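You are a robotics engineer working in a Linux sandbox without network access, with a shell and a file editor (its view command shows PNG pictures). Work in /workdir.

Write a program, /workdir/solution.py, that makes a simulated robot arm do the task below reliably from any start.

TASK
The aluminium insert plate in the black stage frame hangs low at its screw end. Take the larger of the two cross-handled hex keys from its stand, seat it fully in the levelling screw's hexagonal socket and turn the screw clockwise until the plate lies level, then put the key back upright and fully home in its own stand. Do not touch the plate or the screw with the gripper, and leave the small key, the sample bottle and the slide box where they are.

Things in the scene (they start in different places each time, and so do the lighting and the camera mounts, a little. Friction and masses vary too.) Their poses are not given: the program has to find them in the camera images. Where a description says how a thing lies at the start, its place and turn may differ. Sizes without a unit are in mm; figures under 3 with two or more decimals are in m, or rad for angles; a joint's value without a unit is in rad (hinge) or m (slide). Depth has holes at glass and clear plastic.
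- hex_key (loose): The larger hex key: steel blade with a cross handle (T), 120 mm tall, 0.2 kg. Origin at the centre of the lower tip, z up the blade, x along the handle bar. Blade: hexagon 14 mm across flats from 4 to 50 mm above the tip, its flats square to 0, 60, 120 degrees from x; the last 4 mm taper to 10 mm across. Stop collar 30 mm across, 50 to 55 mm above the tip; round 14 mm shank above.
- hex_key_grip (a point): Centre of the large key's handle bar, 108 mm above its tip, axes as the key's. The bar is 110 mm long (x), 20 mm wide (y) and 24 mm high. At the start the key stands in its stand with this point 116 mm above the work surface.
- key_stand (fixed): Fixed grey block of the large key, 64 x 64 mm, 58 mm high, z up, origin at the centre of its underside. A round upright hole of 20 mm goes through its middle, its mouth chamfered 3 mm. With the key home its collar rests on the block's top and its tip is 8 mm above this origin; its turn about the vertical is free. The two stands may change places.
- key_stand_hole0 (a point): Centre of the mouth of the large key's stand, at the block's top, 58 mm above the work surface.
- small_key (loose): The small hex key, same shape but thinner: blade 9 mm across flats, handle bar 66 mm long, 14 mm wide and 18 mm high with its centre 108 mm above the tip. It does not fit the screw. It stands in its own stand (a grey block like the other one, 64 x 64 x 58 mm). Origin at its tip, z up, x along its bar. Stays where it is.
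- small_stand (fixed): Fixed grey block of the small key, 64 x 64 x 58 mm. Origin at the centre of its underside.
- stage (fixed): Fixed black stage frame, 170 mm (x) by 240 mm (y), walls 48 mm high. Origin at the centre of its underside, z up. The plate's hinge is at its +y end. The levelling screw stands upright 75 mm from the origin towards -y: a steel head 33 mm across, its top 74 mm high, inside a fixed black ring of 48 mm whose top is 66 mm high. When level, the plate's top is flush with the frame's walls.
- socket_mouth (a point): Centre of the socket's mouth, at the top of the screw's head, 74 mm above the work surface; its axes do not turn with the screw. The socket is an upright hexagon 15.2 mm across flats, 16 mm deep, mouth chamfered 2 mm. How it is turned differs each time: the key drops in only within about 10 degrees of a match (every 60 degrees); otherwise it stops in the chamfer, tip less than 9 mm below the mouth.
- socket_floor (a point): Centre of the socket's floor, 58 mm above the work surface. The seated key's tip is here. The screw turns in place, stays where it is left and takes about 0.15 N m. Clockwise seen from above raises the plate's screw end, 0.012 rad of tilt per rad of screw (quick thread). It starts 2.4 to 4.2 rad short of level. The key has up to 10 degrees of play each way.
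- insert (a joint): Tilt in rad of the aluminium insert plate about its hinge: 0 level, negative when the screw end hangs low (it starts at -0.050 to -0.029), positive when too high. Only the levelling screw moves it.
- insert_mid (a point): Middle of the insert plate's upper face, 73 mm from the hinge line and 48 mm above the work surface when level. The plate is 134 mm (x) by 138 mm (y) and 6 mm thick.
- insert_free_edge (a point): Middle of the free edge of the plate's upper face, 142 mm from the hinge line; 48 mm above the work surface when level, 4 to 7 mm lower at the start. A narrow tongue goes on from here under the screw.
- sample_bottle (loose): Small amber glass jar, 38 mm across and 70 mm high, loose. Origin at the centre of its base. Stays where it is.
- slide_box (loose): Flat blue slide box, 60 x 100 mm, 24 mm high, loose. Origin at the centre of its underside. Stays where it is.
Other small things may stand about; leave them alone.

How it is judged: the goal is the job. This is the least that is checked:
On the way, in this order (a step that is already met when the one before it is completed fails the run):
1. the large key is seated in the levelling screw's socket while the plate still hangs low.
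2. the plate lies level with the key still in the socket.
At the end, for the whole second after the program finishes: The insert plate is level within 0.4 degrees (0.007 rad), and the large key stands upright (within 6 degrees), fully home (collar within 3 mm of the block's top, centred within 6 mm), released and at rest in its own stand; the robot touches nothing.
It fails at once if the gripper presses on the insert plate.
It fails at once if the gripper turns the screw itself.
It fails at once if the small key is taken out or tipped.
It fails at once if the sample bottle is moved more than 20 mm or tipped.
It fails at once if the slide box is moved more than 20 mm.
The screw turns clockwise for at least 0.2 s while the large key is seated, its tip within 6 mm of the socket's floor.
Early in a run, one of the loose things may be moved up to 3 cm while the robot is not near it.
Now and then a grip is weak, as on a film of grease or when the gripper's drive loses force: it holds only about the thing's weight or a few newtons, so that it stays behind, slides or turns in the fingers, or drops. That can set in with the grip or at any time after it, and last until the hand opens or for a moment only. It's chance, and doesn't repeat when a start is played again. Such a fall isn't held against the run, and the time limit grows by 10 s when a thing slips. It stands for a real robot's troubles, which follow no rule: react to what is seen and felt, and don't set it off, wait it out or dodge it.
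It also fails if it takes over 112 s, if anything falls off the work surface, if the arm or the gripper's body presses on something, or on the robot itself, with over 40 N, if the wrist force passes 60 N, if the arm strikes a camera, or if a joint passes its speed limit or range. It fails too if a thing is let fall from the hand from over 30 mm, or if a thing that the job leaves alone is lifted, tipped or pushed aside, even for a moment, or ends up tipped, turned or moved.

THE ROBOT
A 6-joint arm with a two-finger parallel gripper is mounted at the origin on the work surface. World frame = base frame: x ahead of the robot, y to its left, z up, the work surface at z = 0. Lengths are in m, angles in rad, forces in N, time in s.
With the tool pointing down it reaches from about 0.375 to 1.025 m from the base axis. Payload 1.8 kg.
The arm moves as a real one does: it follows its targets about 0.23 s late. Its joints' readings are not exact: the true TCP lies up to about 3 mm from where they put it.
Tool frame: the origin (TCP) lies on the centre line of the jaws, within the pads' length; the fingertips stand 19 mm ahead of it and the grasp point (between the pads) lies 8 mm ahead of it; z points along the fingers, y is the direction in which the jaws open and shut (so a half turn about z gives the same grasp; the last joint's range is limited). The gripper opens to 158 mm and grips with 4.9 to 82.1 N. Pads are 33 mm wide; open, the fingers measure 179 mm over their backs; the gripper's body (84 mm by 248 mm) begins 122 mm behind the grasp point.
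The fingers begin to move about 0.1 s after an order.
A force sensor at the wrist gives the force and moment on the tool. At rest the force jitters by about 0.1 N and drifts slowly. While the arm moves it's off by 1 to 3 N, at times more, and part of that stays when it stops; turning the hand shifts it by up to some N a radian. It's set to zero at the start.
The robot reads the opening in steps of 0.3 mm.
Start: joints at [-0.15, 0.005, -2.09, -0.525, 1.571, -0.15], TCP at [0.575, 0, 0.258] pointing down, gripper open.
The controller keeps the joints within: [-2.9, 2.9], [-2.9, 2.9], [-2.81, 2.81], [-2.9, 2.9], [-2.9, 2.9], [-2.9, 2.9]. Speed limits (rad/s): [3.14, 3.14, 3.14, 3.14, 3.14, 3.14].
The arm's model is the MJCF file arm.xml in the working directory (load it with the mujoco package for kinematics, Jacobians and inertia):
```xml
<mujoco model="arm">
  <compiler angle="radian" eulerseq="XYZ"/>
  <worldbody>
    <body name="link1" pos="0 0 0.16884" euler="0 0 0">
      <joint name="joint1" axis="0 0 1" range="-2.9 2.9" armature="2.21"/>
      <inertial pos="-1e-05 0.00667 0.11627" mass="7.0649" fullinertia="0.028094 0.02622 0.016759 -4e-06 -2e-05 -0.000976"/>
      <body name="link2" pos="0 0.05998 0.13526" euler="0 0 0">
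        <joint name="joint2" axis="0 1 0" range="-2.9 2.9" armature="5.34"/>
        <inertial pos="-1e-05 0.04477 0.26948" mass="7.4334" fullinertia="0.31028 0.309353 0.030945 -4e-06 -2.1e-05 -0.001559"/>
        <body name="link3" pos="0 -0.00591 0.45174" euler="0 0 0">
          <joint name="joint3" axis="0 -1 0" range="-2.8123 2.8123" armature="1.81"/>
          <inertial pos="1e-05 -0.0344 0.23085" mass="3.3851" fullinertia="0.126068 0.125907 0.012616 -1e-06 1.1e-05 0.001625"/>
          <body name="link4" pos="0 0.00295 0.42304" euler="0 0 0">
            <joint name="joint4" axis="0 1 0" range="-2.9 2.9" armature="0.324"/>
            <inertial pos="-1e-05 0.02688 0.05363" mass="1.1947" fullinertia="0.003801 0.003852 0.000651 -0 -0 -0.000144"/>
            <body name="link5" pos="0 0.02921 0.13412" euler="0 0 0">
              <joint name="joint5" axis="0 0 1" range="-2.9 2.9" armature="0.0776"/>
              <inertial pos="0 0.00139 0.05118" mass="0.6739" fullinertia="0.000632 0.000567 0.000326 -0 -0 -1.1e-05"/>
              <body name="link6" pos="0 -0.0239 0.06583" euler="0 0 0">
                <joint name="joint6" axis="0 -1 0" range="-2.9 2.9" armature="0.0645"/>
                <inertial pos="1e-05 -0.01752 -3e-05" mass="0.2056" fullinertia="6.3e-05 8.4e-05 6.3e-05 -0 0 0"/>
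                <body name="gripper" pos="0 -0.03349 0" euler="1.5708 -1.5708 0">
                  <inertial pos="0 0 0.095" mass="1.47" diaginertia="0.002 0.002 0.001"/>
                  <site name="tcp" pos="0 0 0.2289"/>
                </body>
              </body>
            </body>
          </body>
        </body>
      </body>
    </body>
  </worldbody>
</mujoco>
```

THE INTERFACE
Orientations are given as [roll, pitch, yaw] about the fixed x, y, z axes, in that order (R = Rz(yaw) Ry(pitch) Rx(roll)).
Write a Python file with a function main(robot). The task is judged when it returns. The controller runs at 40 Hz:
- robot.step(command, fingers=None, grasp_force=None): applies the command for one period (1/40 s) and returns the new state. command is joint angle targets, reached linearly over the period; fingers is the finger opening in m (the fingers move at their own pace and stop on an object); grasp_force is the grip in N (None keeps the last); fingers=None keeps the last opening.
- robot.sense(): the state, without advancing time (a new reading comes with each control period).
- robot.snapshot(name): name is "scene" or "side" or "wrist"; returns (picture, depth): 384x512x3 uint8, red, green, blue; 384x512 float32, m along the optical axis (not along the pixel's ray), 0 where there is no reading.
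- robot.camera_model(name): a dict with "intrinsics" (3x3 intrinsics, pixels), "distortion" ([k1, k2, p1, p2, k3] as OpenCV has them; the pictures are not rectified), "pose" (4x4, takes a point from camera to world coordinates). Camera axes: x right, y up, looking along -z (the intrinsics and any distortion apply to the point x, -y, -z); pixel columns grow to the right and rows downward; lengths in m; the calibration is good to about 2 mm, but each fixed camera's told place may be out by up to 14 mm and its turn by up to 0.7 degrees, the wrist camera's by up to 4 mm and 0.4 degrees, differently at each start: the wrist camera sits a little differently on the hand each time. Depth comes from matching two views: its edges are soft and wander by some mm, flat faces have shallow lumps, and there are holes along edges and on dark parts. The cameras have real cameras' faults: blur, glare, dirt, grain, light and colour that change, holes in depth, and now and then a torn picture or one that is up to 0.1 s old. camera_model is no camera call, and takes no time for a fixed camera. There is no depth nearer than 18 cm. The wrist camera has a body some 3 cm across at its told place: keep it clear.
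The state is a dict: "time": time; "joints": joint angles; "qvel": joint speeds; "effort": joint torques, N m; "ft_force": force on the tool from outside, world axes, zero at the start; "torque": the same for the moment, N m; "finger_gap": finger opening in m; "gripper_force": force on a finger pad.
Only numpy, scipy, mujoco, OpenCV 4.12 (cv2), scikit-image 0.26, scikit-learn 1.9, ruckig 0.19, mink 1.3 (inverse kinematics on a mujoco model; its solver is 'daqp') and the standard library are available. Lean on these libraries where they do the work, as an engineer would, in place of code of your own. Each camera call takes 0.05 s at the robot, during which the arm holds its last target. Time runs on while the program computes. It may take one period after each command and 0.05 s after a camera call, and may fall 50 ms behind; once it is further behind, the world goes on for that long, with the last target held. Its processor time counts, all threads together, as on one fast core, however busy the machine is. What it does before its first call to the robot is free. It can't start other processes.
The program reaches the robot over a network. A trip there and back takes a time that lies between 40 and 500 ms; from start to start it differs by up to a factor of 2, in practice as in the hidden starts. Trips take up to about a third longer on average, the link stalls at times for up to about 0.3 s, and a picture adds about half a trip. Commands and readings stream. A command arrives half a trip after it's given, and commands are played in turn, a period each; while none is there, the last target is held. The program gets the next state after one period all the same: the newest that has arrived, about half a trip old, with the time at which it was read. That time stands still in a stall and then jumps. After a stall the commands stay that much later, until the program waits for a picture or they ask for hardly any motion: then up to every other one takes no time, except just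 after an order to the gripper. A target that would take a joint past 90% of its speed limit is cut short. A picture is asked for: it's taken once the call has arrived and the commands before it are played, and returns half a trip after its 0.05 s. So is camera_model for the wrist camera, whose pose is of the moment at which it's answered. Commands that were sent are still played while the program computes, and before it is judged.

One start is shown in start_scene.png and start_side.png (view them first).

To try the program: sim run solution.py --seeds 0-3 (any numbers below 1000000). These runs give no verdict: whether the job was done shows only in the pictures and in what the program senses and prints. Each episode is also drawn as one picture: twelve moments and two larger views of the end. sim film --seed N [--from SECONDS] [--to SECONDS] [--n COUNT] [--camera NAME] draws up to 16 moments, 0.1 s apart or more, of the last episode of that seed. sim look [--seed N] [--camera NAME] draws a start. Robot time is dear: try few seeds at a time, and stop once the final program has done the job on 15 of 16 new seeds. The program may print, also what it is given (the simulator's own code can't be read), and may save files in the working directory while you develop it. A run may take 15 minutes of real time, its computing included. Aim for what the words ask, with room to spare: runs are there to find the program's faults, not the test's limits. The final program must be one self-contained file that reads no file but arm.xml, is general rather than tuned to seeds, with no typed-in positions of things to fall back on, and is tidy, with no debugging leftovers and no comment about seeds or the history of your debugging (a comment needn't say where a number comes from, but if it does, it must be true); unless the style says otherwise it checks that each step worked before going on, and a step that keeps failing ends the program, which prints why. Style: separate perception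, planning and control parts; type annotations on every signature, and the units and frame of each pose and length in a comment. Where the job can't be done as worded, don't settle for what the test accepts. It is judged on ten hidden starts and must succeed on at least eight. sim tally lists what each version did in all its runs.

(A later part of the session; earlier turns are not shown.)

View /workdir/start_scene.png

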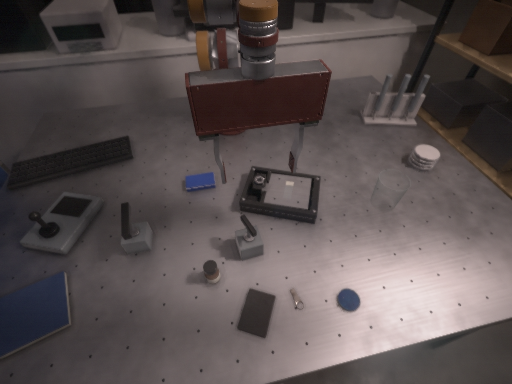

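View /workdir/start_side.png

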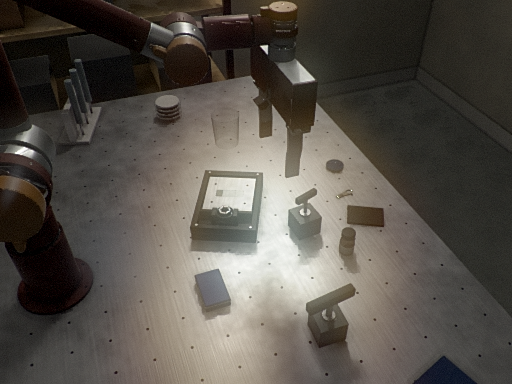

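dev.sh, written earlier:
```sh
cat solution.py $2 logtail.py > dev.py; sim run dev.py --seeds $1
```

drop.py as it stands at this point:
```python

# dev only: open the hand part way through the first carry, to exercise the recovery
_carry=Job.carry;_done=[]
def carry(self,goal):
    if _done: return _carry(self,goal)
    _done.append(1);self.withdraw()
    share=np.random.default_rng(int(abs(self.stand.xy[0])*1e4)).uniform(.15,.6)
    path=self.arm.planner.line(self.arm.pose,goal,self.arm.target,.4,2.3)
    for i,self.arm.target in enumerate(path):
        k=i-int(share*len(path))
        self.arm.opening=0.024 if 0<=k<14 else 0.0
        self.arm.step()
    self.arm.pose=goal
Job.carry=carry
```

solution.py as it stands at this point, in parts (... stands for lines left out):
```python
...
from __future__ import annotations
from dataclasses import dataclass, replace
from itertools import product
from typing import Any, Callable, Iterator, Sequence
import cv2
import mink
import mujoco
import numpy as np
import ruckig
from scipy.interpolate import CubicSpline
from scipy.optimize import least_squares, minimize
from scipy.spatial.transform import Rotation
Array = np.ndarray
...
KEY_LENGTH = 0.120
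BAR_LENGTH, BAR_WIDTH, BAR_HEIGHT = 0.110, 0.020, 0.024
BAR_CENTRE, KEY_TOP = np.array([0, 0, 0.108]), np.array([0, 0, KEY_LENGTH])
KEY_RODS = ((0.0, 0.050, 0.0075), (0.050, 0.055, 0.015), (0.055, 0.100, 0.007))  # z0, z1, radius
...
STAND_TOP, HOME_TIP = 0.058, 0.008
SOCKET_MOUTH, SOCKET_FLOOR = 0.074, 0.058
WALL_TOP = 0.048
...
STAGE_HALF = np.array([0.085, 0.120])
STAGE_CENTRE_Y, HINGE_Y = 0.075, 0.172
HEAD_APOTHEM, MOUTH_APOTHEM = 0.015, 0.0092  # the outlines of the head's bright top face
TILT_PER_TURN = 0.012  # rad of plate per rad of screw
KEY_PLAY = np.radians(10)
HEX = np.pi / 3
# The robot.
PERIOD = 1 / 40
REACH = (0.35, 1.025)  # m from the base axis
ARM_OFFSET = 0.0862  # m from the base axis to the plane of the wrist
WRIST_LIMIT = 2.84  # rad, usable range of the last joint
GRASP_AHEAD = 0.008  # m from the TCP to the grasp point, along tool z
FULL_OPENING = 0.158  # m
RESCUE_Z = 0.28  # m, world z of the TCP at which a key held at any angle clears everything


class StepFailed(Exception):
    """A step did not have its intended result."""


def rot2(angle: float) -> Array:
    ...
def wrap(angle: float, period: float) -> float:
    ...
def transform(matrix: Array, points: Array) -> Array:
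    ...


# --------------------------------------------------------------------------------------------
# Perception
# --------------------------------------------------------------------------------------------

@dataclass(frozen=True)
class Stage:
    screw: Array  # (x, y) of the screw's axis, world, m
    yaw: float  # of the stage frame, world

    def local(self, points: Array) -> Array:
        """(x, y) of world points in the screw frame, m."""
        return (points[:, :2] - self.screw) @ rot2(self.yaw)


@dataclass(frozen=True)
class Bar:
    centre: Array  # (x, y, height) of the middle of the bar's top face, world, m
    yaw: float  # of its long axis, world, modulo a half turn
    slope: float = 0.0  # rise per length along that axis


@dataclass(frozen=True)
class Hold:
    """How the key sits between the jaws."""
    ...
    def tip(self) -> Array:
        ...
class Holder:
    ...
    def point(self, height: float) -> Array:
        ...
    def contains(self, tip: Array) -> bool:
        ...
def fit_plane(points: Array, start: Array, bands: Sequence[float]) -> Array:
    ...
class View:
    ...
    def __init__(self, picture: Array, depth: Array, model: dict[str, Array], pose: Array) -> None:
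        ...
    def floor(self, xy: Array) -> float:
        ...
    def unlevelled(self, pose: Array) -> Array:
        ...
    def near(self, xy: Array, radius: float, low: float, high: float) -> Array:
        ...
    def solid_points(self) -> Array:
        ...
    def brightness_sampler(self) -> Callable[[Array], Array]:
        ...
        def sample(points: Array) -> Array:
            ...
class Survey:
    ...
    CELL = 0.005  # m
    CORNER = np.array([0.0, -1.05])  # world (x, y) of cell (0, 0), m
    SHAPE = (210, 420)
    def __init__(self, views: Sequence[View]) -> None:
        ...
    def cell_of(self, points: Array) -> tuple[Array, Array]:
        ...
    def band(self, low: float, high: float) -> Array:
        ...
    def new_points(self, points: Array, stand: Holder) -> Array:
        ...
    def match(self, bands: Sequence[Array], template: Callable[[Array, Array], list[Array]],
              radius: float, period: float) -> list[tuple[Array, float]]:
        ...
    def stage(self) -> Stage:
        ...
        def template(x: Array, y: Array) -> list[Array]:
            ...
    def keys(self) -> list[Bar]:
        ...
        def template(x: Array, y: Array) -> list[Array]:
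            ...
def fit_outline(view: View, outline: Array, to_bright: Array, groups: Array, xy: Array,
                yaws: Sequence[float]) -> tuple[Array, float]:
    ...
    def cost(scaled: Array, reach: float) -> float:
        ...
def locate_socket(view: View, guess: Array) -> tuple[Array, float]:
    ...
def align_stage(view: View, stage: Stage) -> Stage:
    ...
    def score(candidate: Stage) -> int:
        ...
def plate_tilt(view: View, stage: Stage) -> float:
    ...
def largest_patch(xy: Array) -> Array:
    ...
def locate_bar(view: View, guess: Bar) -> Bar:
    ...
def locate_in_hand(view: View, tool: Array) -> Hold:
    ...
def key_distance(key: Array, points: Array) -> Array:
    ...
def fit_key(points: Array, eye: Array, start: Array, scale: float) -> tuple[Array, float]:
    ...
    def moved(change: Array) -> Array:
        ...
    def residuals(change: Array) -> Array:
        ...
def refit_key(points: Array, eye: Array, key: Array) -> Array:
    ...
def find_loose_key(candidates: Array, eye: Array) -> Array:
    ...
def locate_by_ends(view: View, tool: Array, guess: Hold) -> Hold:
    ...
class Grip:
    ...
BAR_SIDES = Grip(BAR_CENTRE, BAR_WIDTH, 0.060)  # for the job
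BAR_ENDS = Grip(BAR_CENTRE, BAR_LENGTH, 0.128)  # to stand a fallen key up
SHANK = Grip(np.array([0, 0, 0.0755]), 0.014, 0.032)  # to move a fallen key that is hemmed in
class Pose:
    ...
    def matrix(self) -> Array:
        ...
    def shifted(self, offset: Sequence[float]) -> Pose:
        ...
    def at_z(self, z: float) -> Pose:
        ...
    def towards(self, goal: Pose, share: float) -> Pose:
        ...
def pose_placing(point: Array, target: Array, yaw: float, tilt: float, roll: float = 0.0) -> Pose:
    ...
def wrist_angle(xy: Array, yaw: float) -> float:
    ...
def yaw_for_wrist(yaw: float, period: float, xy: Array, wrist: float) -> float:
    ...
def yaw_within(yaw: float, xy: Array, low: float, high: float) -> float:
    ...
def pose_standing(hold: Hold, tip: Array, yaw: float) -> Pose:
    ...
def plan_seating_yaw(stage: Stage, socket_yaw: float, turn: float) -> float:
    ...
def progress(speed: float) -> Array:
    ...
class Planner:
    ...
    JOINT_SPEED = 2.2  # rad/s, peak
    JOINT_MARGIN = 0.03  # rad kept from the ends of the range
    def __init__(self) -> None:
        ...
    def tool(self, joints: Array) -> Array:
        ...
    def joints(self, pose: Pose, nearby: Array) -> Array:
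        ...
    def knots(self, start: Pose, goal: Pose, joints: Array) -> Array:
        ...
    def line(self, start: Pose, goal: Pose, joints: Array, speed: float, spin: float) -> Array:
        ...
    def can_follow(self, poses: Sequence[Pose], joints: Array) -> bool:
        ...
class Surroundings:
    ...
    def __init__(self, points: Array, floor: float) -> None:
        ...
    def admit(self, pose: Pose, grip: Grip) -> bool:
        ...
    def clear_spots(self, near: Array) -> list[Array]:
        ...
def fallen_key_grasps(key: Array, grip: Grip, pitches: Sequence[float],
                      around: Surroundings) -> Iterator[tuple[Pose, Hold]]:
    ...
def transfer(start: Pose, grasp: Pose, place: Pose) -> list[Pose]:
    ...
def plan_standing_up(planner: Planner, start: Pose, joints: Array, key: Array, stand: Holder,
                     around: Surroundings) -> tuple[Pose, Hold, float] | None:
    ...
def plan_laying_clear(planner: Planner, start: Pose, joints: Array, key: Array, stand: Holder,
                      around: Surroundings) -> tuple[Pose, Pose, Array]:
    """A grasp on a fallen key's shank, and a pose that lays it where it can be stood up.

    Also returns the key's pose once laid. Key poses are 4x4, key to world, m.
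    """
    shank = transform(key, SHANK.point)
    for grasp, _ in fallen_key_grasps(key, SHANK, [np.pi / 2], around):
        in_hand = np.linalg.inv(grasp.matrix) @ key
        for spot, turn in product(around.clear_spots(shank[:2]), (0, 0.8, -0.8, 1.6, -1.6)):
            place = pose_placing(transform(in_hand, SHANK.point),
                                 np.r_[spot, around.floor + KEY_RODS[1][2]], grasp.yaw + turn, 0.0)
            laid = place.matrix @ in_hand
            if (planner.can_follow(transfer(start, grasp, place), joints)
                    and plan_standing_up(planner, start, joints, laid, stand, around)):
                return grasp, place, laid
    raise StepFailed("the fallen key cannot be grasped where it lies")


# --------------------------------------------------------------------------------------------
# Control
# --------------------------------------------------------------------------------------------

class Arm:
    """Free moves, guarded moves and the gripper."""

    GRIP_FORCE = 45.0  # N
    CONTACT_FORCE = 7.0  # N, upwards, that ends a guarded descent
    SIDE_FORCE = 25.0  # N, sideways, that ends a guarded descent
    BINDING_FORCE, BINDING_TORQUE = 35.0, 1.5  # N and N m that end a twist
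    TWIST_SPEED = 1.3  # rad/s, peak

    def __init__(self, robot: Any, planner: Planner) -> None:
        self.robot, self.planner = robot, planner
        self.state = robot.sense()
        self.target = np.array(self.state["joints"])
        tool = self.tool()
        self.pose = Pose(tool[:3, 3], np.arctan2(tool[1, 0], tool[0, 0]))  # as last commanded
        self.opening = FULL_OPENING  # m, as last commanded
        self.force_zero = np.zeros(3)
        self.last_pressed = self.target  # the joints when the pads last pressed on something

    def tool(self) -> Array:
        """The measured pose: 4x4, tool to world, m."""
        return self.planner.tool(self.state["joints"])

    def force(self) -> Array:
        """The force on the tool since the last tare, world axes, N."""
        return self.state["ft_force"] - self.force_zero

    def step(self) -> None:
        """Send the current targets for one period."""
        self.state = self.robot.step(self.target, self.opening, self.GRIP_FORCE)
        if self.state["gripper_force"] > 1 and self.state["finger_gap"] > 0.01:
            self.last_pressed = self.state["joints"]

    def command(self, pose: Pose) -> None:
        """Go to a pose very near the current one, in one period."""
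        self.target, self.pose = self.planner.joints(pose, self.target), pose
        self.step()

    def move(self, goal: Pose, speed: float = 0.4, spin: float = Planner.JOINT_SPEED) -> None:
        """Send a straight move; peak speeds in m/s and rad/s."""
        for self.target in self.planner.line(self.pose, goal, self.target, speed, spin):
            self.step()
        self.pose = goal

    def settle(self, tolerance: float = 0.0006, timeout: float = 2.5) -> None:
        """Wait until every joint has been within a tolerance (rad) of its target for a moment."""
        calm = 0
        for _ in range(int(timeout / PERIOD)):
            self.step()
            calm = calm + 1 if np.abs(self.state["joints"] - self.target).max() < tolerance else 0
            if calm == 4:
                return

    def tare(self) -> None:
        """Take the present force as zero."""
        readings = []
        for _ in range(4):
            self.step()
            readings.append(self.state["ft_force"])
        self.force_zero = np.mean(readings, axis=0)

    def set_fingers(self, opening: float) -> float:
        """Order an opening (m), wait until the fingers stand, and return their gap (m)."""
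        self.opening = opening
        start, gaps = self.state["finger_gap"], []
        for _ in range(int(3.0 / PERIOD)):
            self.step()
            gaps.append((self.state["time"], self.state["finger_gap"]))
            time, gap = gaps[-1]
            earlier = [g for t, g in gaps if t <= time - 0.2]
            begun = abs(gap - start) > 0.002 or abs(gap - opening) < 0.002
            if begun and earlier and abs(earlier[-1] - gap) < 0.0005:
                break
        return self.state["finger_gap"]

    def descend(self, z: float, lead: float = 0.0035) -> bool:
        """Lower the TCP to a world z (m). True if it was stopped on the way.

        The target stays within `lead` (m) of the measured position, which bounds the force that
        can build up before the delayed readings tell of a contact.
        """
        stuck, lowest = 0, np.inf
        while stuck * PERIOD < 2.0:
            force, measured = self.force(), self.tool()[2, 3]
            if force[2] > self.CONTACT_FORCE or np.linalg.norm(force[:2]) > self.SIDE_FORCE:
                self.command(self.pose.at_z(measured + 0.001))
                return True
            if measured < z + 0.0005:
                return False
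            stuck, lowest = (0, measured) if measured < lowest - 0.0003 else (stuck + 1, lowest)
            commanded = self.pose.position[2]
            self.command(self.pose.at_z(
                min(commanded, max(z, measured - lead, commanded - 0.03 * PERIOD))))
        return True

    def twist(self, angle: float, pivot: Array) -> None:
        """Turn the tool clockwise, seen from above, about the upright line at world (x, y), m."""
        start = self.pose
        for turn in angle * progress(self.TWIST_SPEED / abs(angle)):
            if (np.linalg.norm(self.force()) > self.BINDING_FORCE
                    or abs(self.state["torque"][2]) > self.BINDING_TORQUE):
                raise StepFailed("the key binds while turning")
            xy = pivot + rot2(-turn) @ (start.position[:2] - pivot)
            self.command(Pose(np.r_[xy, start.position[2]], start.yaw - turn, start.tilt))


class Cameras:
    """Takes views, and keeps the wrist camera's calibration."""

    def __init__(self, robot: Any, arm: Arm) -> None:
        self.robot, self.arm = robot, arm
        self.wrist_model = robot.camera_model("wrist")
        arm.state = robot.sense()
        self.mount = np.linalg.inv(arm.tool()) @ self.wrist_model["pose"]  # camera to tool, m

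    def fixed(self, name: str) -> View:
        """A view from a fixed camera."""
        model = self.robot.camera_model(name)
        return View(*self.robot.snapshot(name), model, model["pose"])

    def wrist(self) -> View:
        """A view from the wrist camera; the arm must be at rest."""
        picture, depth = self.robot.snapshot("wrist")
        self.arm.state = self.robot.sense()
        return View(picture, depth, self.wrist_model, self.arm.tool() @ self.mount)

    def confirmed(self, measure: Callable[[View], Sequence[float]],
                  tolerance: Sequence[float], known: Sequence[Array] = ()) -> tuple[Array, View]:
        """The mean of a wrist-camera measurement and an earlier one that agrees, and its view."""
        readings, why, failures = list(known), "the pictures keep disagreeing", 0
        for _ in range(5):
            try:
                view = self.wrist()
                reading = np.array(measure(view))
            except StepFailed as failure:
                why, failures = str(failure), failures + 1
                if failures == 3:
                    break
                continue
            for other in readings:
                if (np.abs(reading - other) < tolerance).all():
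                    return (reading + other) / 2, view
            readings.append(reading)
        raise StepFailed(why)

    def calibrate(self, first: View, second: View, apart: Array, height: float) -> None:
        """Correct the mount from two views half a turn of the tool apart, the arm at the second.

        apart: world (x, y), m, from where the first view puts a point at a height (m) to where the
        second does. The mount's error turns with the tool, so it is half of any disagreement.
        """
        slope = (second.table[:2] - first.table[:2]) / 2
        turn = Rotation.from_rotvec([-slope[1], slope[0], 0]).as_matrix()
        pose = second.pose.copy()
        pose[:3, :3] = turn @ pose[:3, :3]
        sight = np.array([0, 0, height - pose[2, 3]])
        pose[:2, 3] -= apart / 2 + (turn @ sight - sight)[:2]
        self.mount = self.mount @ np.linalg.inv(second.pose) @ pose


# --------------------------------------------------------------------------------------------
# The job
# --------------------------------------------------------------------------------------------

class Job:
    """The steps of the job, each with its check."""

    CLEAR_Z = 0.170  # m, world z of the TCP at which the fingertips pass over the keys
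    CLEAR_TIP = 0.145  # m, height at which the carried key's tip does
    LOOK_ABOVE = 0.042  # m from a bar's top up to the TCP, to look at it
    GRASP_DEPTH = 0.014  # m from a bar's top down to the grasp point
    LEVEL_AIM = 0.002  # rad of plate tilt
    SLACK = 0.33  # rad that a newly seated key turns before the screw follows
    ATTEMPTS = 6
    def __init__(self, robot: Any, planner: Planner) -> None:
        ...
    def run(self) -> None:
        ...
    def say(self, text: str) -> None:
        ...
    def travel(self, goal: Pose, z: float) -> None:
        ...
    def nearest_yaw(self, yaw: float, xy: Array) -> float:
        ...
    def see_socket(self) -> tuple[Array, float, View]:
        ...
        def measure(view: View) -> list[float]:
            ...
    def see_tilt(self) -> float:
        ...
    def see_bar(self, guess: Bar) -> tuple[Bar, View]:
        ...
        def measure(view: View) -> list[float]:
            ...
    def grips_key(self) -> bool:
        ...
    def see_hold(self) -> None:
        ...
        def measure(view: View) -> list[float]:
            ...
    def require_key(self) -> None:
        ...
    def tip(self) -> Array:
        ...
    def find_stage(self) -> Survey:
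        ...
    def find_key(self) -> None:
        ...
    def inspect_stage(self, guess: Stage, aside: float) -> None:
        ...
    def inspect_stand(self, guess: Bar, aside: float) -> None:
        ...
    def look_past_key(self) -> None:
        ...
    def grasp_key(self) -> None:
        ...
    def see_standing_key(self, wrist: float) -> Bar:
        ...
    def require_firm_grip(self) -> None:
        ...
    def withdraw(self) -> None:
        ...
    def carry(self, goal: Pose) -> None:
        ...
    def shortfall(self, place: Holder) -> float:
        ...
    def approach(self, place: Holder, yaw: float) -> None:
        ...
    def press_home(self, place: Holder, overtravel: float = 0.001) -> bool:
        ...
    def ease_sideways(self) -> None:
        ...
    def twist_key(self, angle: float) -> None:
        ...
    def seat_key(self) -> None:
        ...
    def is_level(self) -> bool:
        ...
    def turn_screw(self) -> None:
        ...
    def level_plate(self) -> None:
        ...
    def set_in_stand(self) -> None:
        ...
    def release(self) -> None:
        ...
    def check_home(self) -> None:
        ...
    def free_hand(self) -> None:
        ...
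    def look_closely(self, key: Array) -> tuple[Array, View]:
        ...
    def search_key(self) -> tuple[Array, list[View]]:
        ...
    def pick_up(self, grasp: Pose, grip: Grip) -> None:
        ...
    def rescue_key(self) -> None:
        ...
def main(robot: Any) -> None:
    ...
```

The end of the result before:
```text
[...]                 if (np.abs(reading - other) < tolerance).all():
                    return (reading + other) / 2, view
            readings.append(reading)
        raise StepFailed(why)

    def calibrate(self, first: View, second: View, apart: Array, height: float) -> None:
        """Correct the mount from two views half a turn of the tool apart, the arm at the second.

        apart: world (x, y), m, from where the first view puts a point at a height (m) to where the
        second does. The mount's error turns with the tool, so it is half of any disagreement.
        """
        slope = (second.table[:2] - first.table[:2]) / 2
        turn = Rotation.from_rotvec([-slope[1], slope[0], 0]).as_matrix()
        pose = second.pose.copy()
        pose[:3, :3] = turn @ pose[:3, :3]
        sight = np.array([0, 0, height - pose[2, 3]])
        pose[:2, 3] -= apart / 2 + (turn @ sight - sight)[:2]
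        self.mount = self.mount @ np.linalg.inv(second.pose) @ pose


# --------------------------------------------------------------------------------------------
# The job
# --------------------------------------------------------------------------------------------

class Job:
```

```bash
cd /workdir; python - <<'E'
s=open('solution.py').read()
def sub(a,b):
    global s
    assert a in s,a
    s=s.replace(a,b)
sub('''opening: float) -> float:
        """Order an opening (m), wait until the fingers stand, and return their gap (m)."""''','''opening: float) -> None:
        """Order an opening (m) and wait until the fingers stand."""''')
sub('''                break
        return self.state["finger_gap"]
''','''                return
''')
sub("ATTEMPTS = 6","ATTEMPTS = 8")
sub("A view from the wrist camera; the arm must be at rest.","A view from the wrist camera, exactly placed in the world only if the arm is at rest.")
sub('''class Stage:
''','''class Stage:
    """Where the stage stands."""
''')
sub('''class Bar:
''','''class Bar:
    """The handle bar of a standing key."""
''')
sub("# m, world z of the TCP at which a key held at any angle clears everything","# m, world z of the TCP at which a key held at any angle clears the small key")
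sub("# The job\n","# The job: perception, planning and control in sequence\n")
open('solution.py','w').write(s)
E
rm data/r_*; sed 's/if _done: return _carry(self,goal)/if _done or not self.is_level(): return _carry(self,goal)/' drop.py > drop2.py
cat > force2.py <<'E'

_k=Survey.keys
Survey.keys=lambda self:_k(self)[::-1]
E
(bash dev.sh 50,51 drop2.py; bash dev.sh 52 drop.py; bash dev.sh 43 force2.py) | grep -v "printed\|drawn"
```

```text
seed 50: stopped at 112.01 s: out of time (112.01 s, 6.53 s of it while the program computed)
  peaks (forces smoothed over 0.04 s; joint_speed as a share of its limit): {'wrist_N': 9.17, 'joint_speed': 0.69}
      8.2 s  socket at [0.6157 0.0507] m, plate tilt -0.0392 rad
     12.0 s  large key at [ 0.5492 -0.3996] m
     25.9 s  the key is -1.4 mm above its seat in the socket, pressing with -0 N
     30.5 s  plate tilt -0.0008 rad after a turn of 3.59 rad
     35.4 s  setback: the key is not between the jaws
     42.9 s  the key's tip is at [ 0.715 -0.126  0.017] m, its z along [-0.92 -0.4  -0.03]
     42.9 s  the key is hemmed in: moving it to a clear spot
     42.9 s  setback: the fallen key cannot be grasped where it lies
     48.4 s  the key's tip is at [ 0.715 -0.126  0.017] m, its z along [-0.92 -0.39 -0.03]
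     48.4 s  the key is hemmed in: moving it to a clear spot
     48.4 s  setback: the fallen key cannot be grasped where it lies
     54.1 s  the key's tip is at [ 0.716 -0.13   0.017] m, its z along [-0.93 -0.36 -0.03]
     54.1 s  the key is hemmed in: moving it to a clear spot
     54.1 s  setback: the fallen key cannot be grasped where it lies
     59.8 s  the key's tip is at [ 0.676 -0.079  0.056] m, its z along [-0.62 -0.68 -0.4 ]
     59.8 s  the key is hemmed in: moving it to a clear spot
     63.6 s  setback: the key is not between the jaws
     71.0 s  the key's tip is at [ 0.52  -0.211  0.02 ] m, its z along [ 0.91  0.41 -0.06]
     71.0 s  the key is hemmed in: moving it to a clear spot
     76.8 s  setback: the key is not between the jaws
     85.6 s  searching: what is seen does not fit the key
     93.0 s  searching: what is seen does not fit the key
     99.4 s  the key's tip is at [ 0.517 -0.207  0.012] m, its z along [0.92 0.39 0.01]
     99.4 s  the key is hemmed in: moving it to a clear spot
    105.0 s  setback: the key is not between the jaws
seed 51: stopped at 112.01 s: out of time (112.01 s, 3.09 s of it while the program computed)
  peaks (forces smoothed over 0.04 s; joint_speed as a share of its limit): {'wrist_N': 26.09, 'joint_speed': 0.71}
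      7.9 s  socket at [ 0.6425 -0.0226] m, plate tilt -0.0418 rad
     11.6 s  large key at [ 0.4284 -0.0792] m
     25.2 s  the key is 0.3 mm above its seat in the socket, pressing with 10 N
     30.1 s  plate tilt -0.0007 rad after a turn of 3.82 rad
     35.1 s  setback: the key is not between the jaws
     43.2 s  searching: what is seen does not fit the key
     46.3 s  searching: the key is not in sight
     49.7 s  searching: the key is not in sight
     52.0 s  searching: the key is not in sight
     52.0 s  setback: the key cannot be found
     54.0 s  searching: the key is not in sight
     56.9 s  searching: the key is not in sight
     60.3 s  searching: the key is not in sight
     62.5 s  searching: the key is not in sight
     62.5 s  setback: the key cannot be found
     64.6 s  searching: the key is not in sight
     67.5 s  searching: the key is not in sight
     70.8 s  searching: the key is not in sight
     73.2 s  searching: the key is not in sight
     73.2 s  setback: the key cannot be found
     75.2 s  searching: the key is not in sight
     78.1 s  searching: the key is not in sight
     81.3 s  searching: the key is not in sight
     83.7 s  searching: the key is not in sight
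     83.7 s  setback: the key cannot be found
     85.7 s  searching: the key is not in sight
     91.2 s  searching: what is seen does not fit the key
     95.1 s  searching: the key is not in sight
     97.4 s  searching: the key is not in sight
     97.4 s  setback: the key cannot be found
     99.4 s  searching: the key is not in sight
    105.2 s  searching: what is seen does not fit the key
    108.3 s  searching: the key is not in sight
    110.6 s  searching: the key is not in sight
    110.6 s  setback: the key cannot be found
2 run
seed 52: ran (72.03 s, 7.06 s of it while the program computed)
  peaks (forces smoothed over 0.04 s; joint_speed as a share of its limit): {'wrist_N': 3.74, 'joint_speed': 0.69}
      9.0 s  socket at [0.4917 0.0222] m, plate tilt -0.0436 rad
     14.2 s  large key at [ 0.4603 -0.2295] m
     22.8 s  setback: the key is not between the jaws
     30.7 s  the key's tip is at [ 0.325 -0.207  0.055] m, its z along [-0.07  0.9  -0.43]
     30.7 s  the key is hemmed in: moving it to a clear spot
     30.7 s  setback: the fallen key cannot be grasped where it lies
     37.4 s  the key's tip is at [ 0.325 -0.207  0.055] m, its z along [-0.07  0.9  -0.42]
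     37.4 s  the key is hemmed in: moving it to a clear spot
     37.4 s  setback: the fallen key cannot be grasped where it lies
     43.9 s  the key's tip is at [ 0.325 -0.207  0.055] m, its z along [-0.08  0.9  -0.43]
     43.9 s  the key is hemmed in: moving it to a clear spot
     43.9 s  setback: the fallen key cannot be grasped where it lies
     50.4 s  the key's tip is at [ 0.325 -0.206  0.055] m, its z along [-0.08  0.9  -0.43]
     50.4 s  the key is hemmed in: moving it to a clear spot
     50.4 s  setback: the fallen key cannot be grasped where it lies
     56.9 s  the key's tip is at [ 0.325 -0.206  0.055] m, its z along [-0.08  0.9  -0.43]
     56.9 s  the key is hemmed in: moving it to a clear spot
     56.9 s  setback: the fallen key cannot be grasped where it lies
     63.5 s  the key's tip is at [ 0.326 -0.206  0.055] m, its z along [-0.08  0.9  -0.43]
     63.5 s  the key is hemmed in: moving it to a clear spot
     63.5 s  setback: the fallen key cannot be grasped where it lies
     70.3 s  the key's tip is at [ 0.325 -0.207  0.055] m, its z along [-0.08  0.9  -0.43]
     70.3 s  the key is hemmed in: moving it to a clear spot
     70.3 s  setback: the fallen key cannot be grasped where it lies
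    Stopped: 8 attempts have failed
    data/r_22276.pkl
1 run
seed 43: ran (57.0 s, 1.02 s of it while the program computed)
  peaks (forces smoothed over 0.04 s; joint_speed as a share of its limit): {'wrist_N': 11.54, 'joint_speed': 0.69}
      8.7 s  socket at [0.5247 0.0388] m, plate tilt -0.0415 rad
     12.8 s  setback: the bar in the picture is not the large key's
     15.8 s  large key at [ 0.4154 -0.3215] m
     31.7 s  the key is -0.9 mm above its seat in the socket, pressing with 8 N
     36.8 s  plate tilt -0.0006 rad after a turn of 3.79 rad
     50.4 s  the key is -0.5 mm above its seat in the stand, pressing with 8 N
     55.5 s  the key stands [ 0.4 -0.8  0. ] mm from where it was found
     55.5 s  done: the plate is level and the key is home
    data/r_24192.pkl
1 run
```

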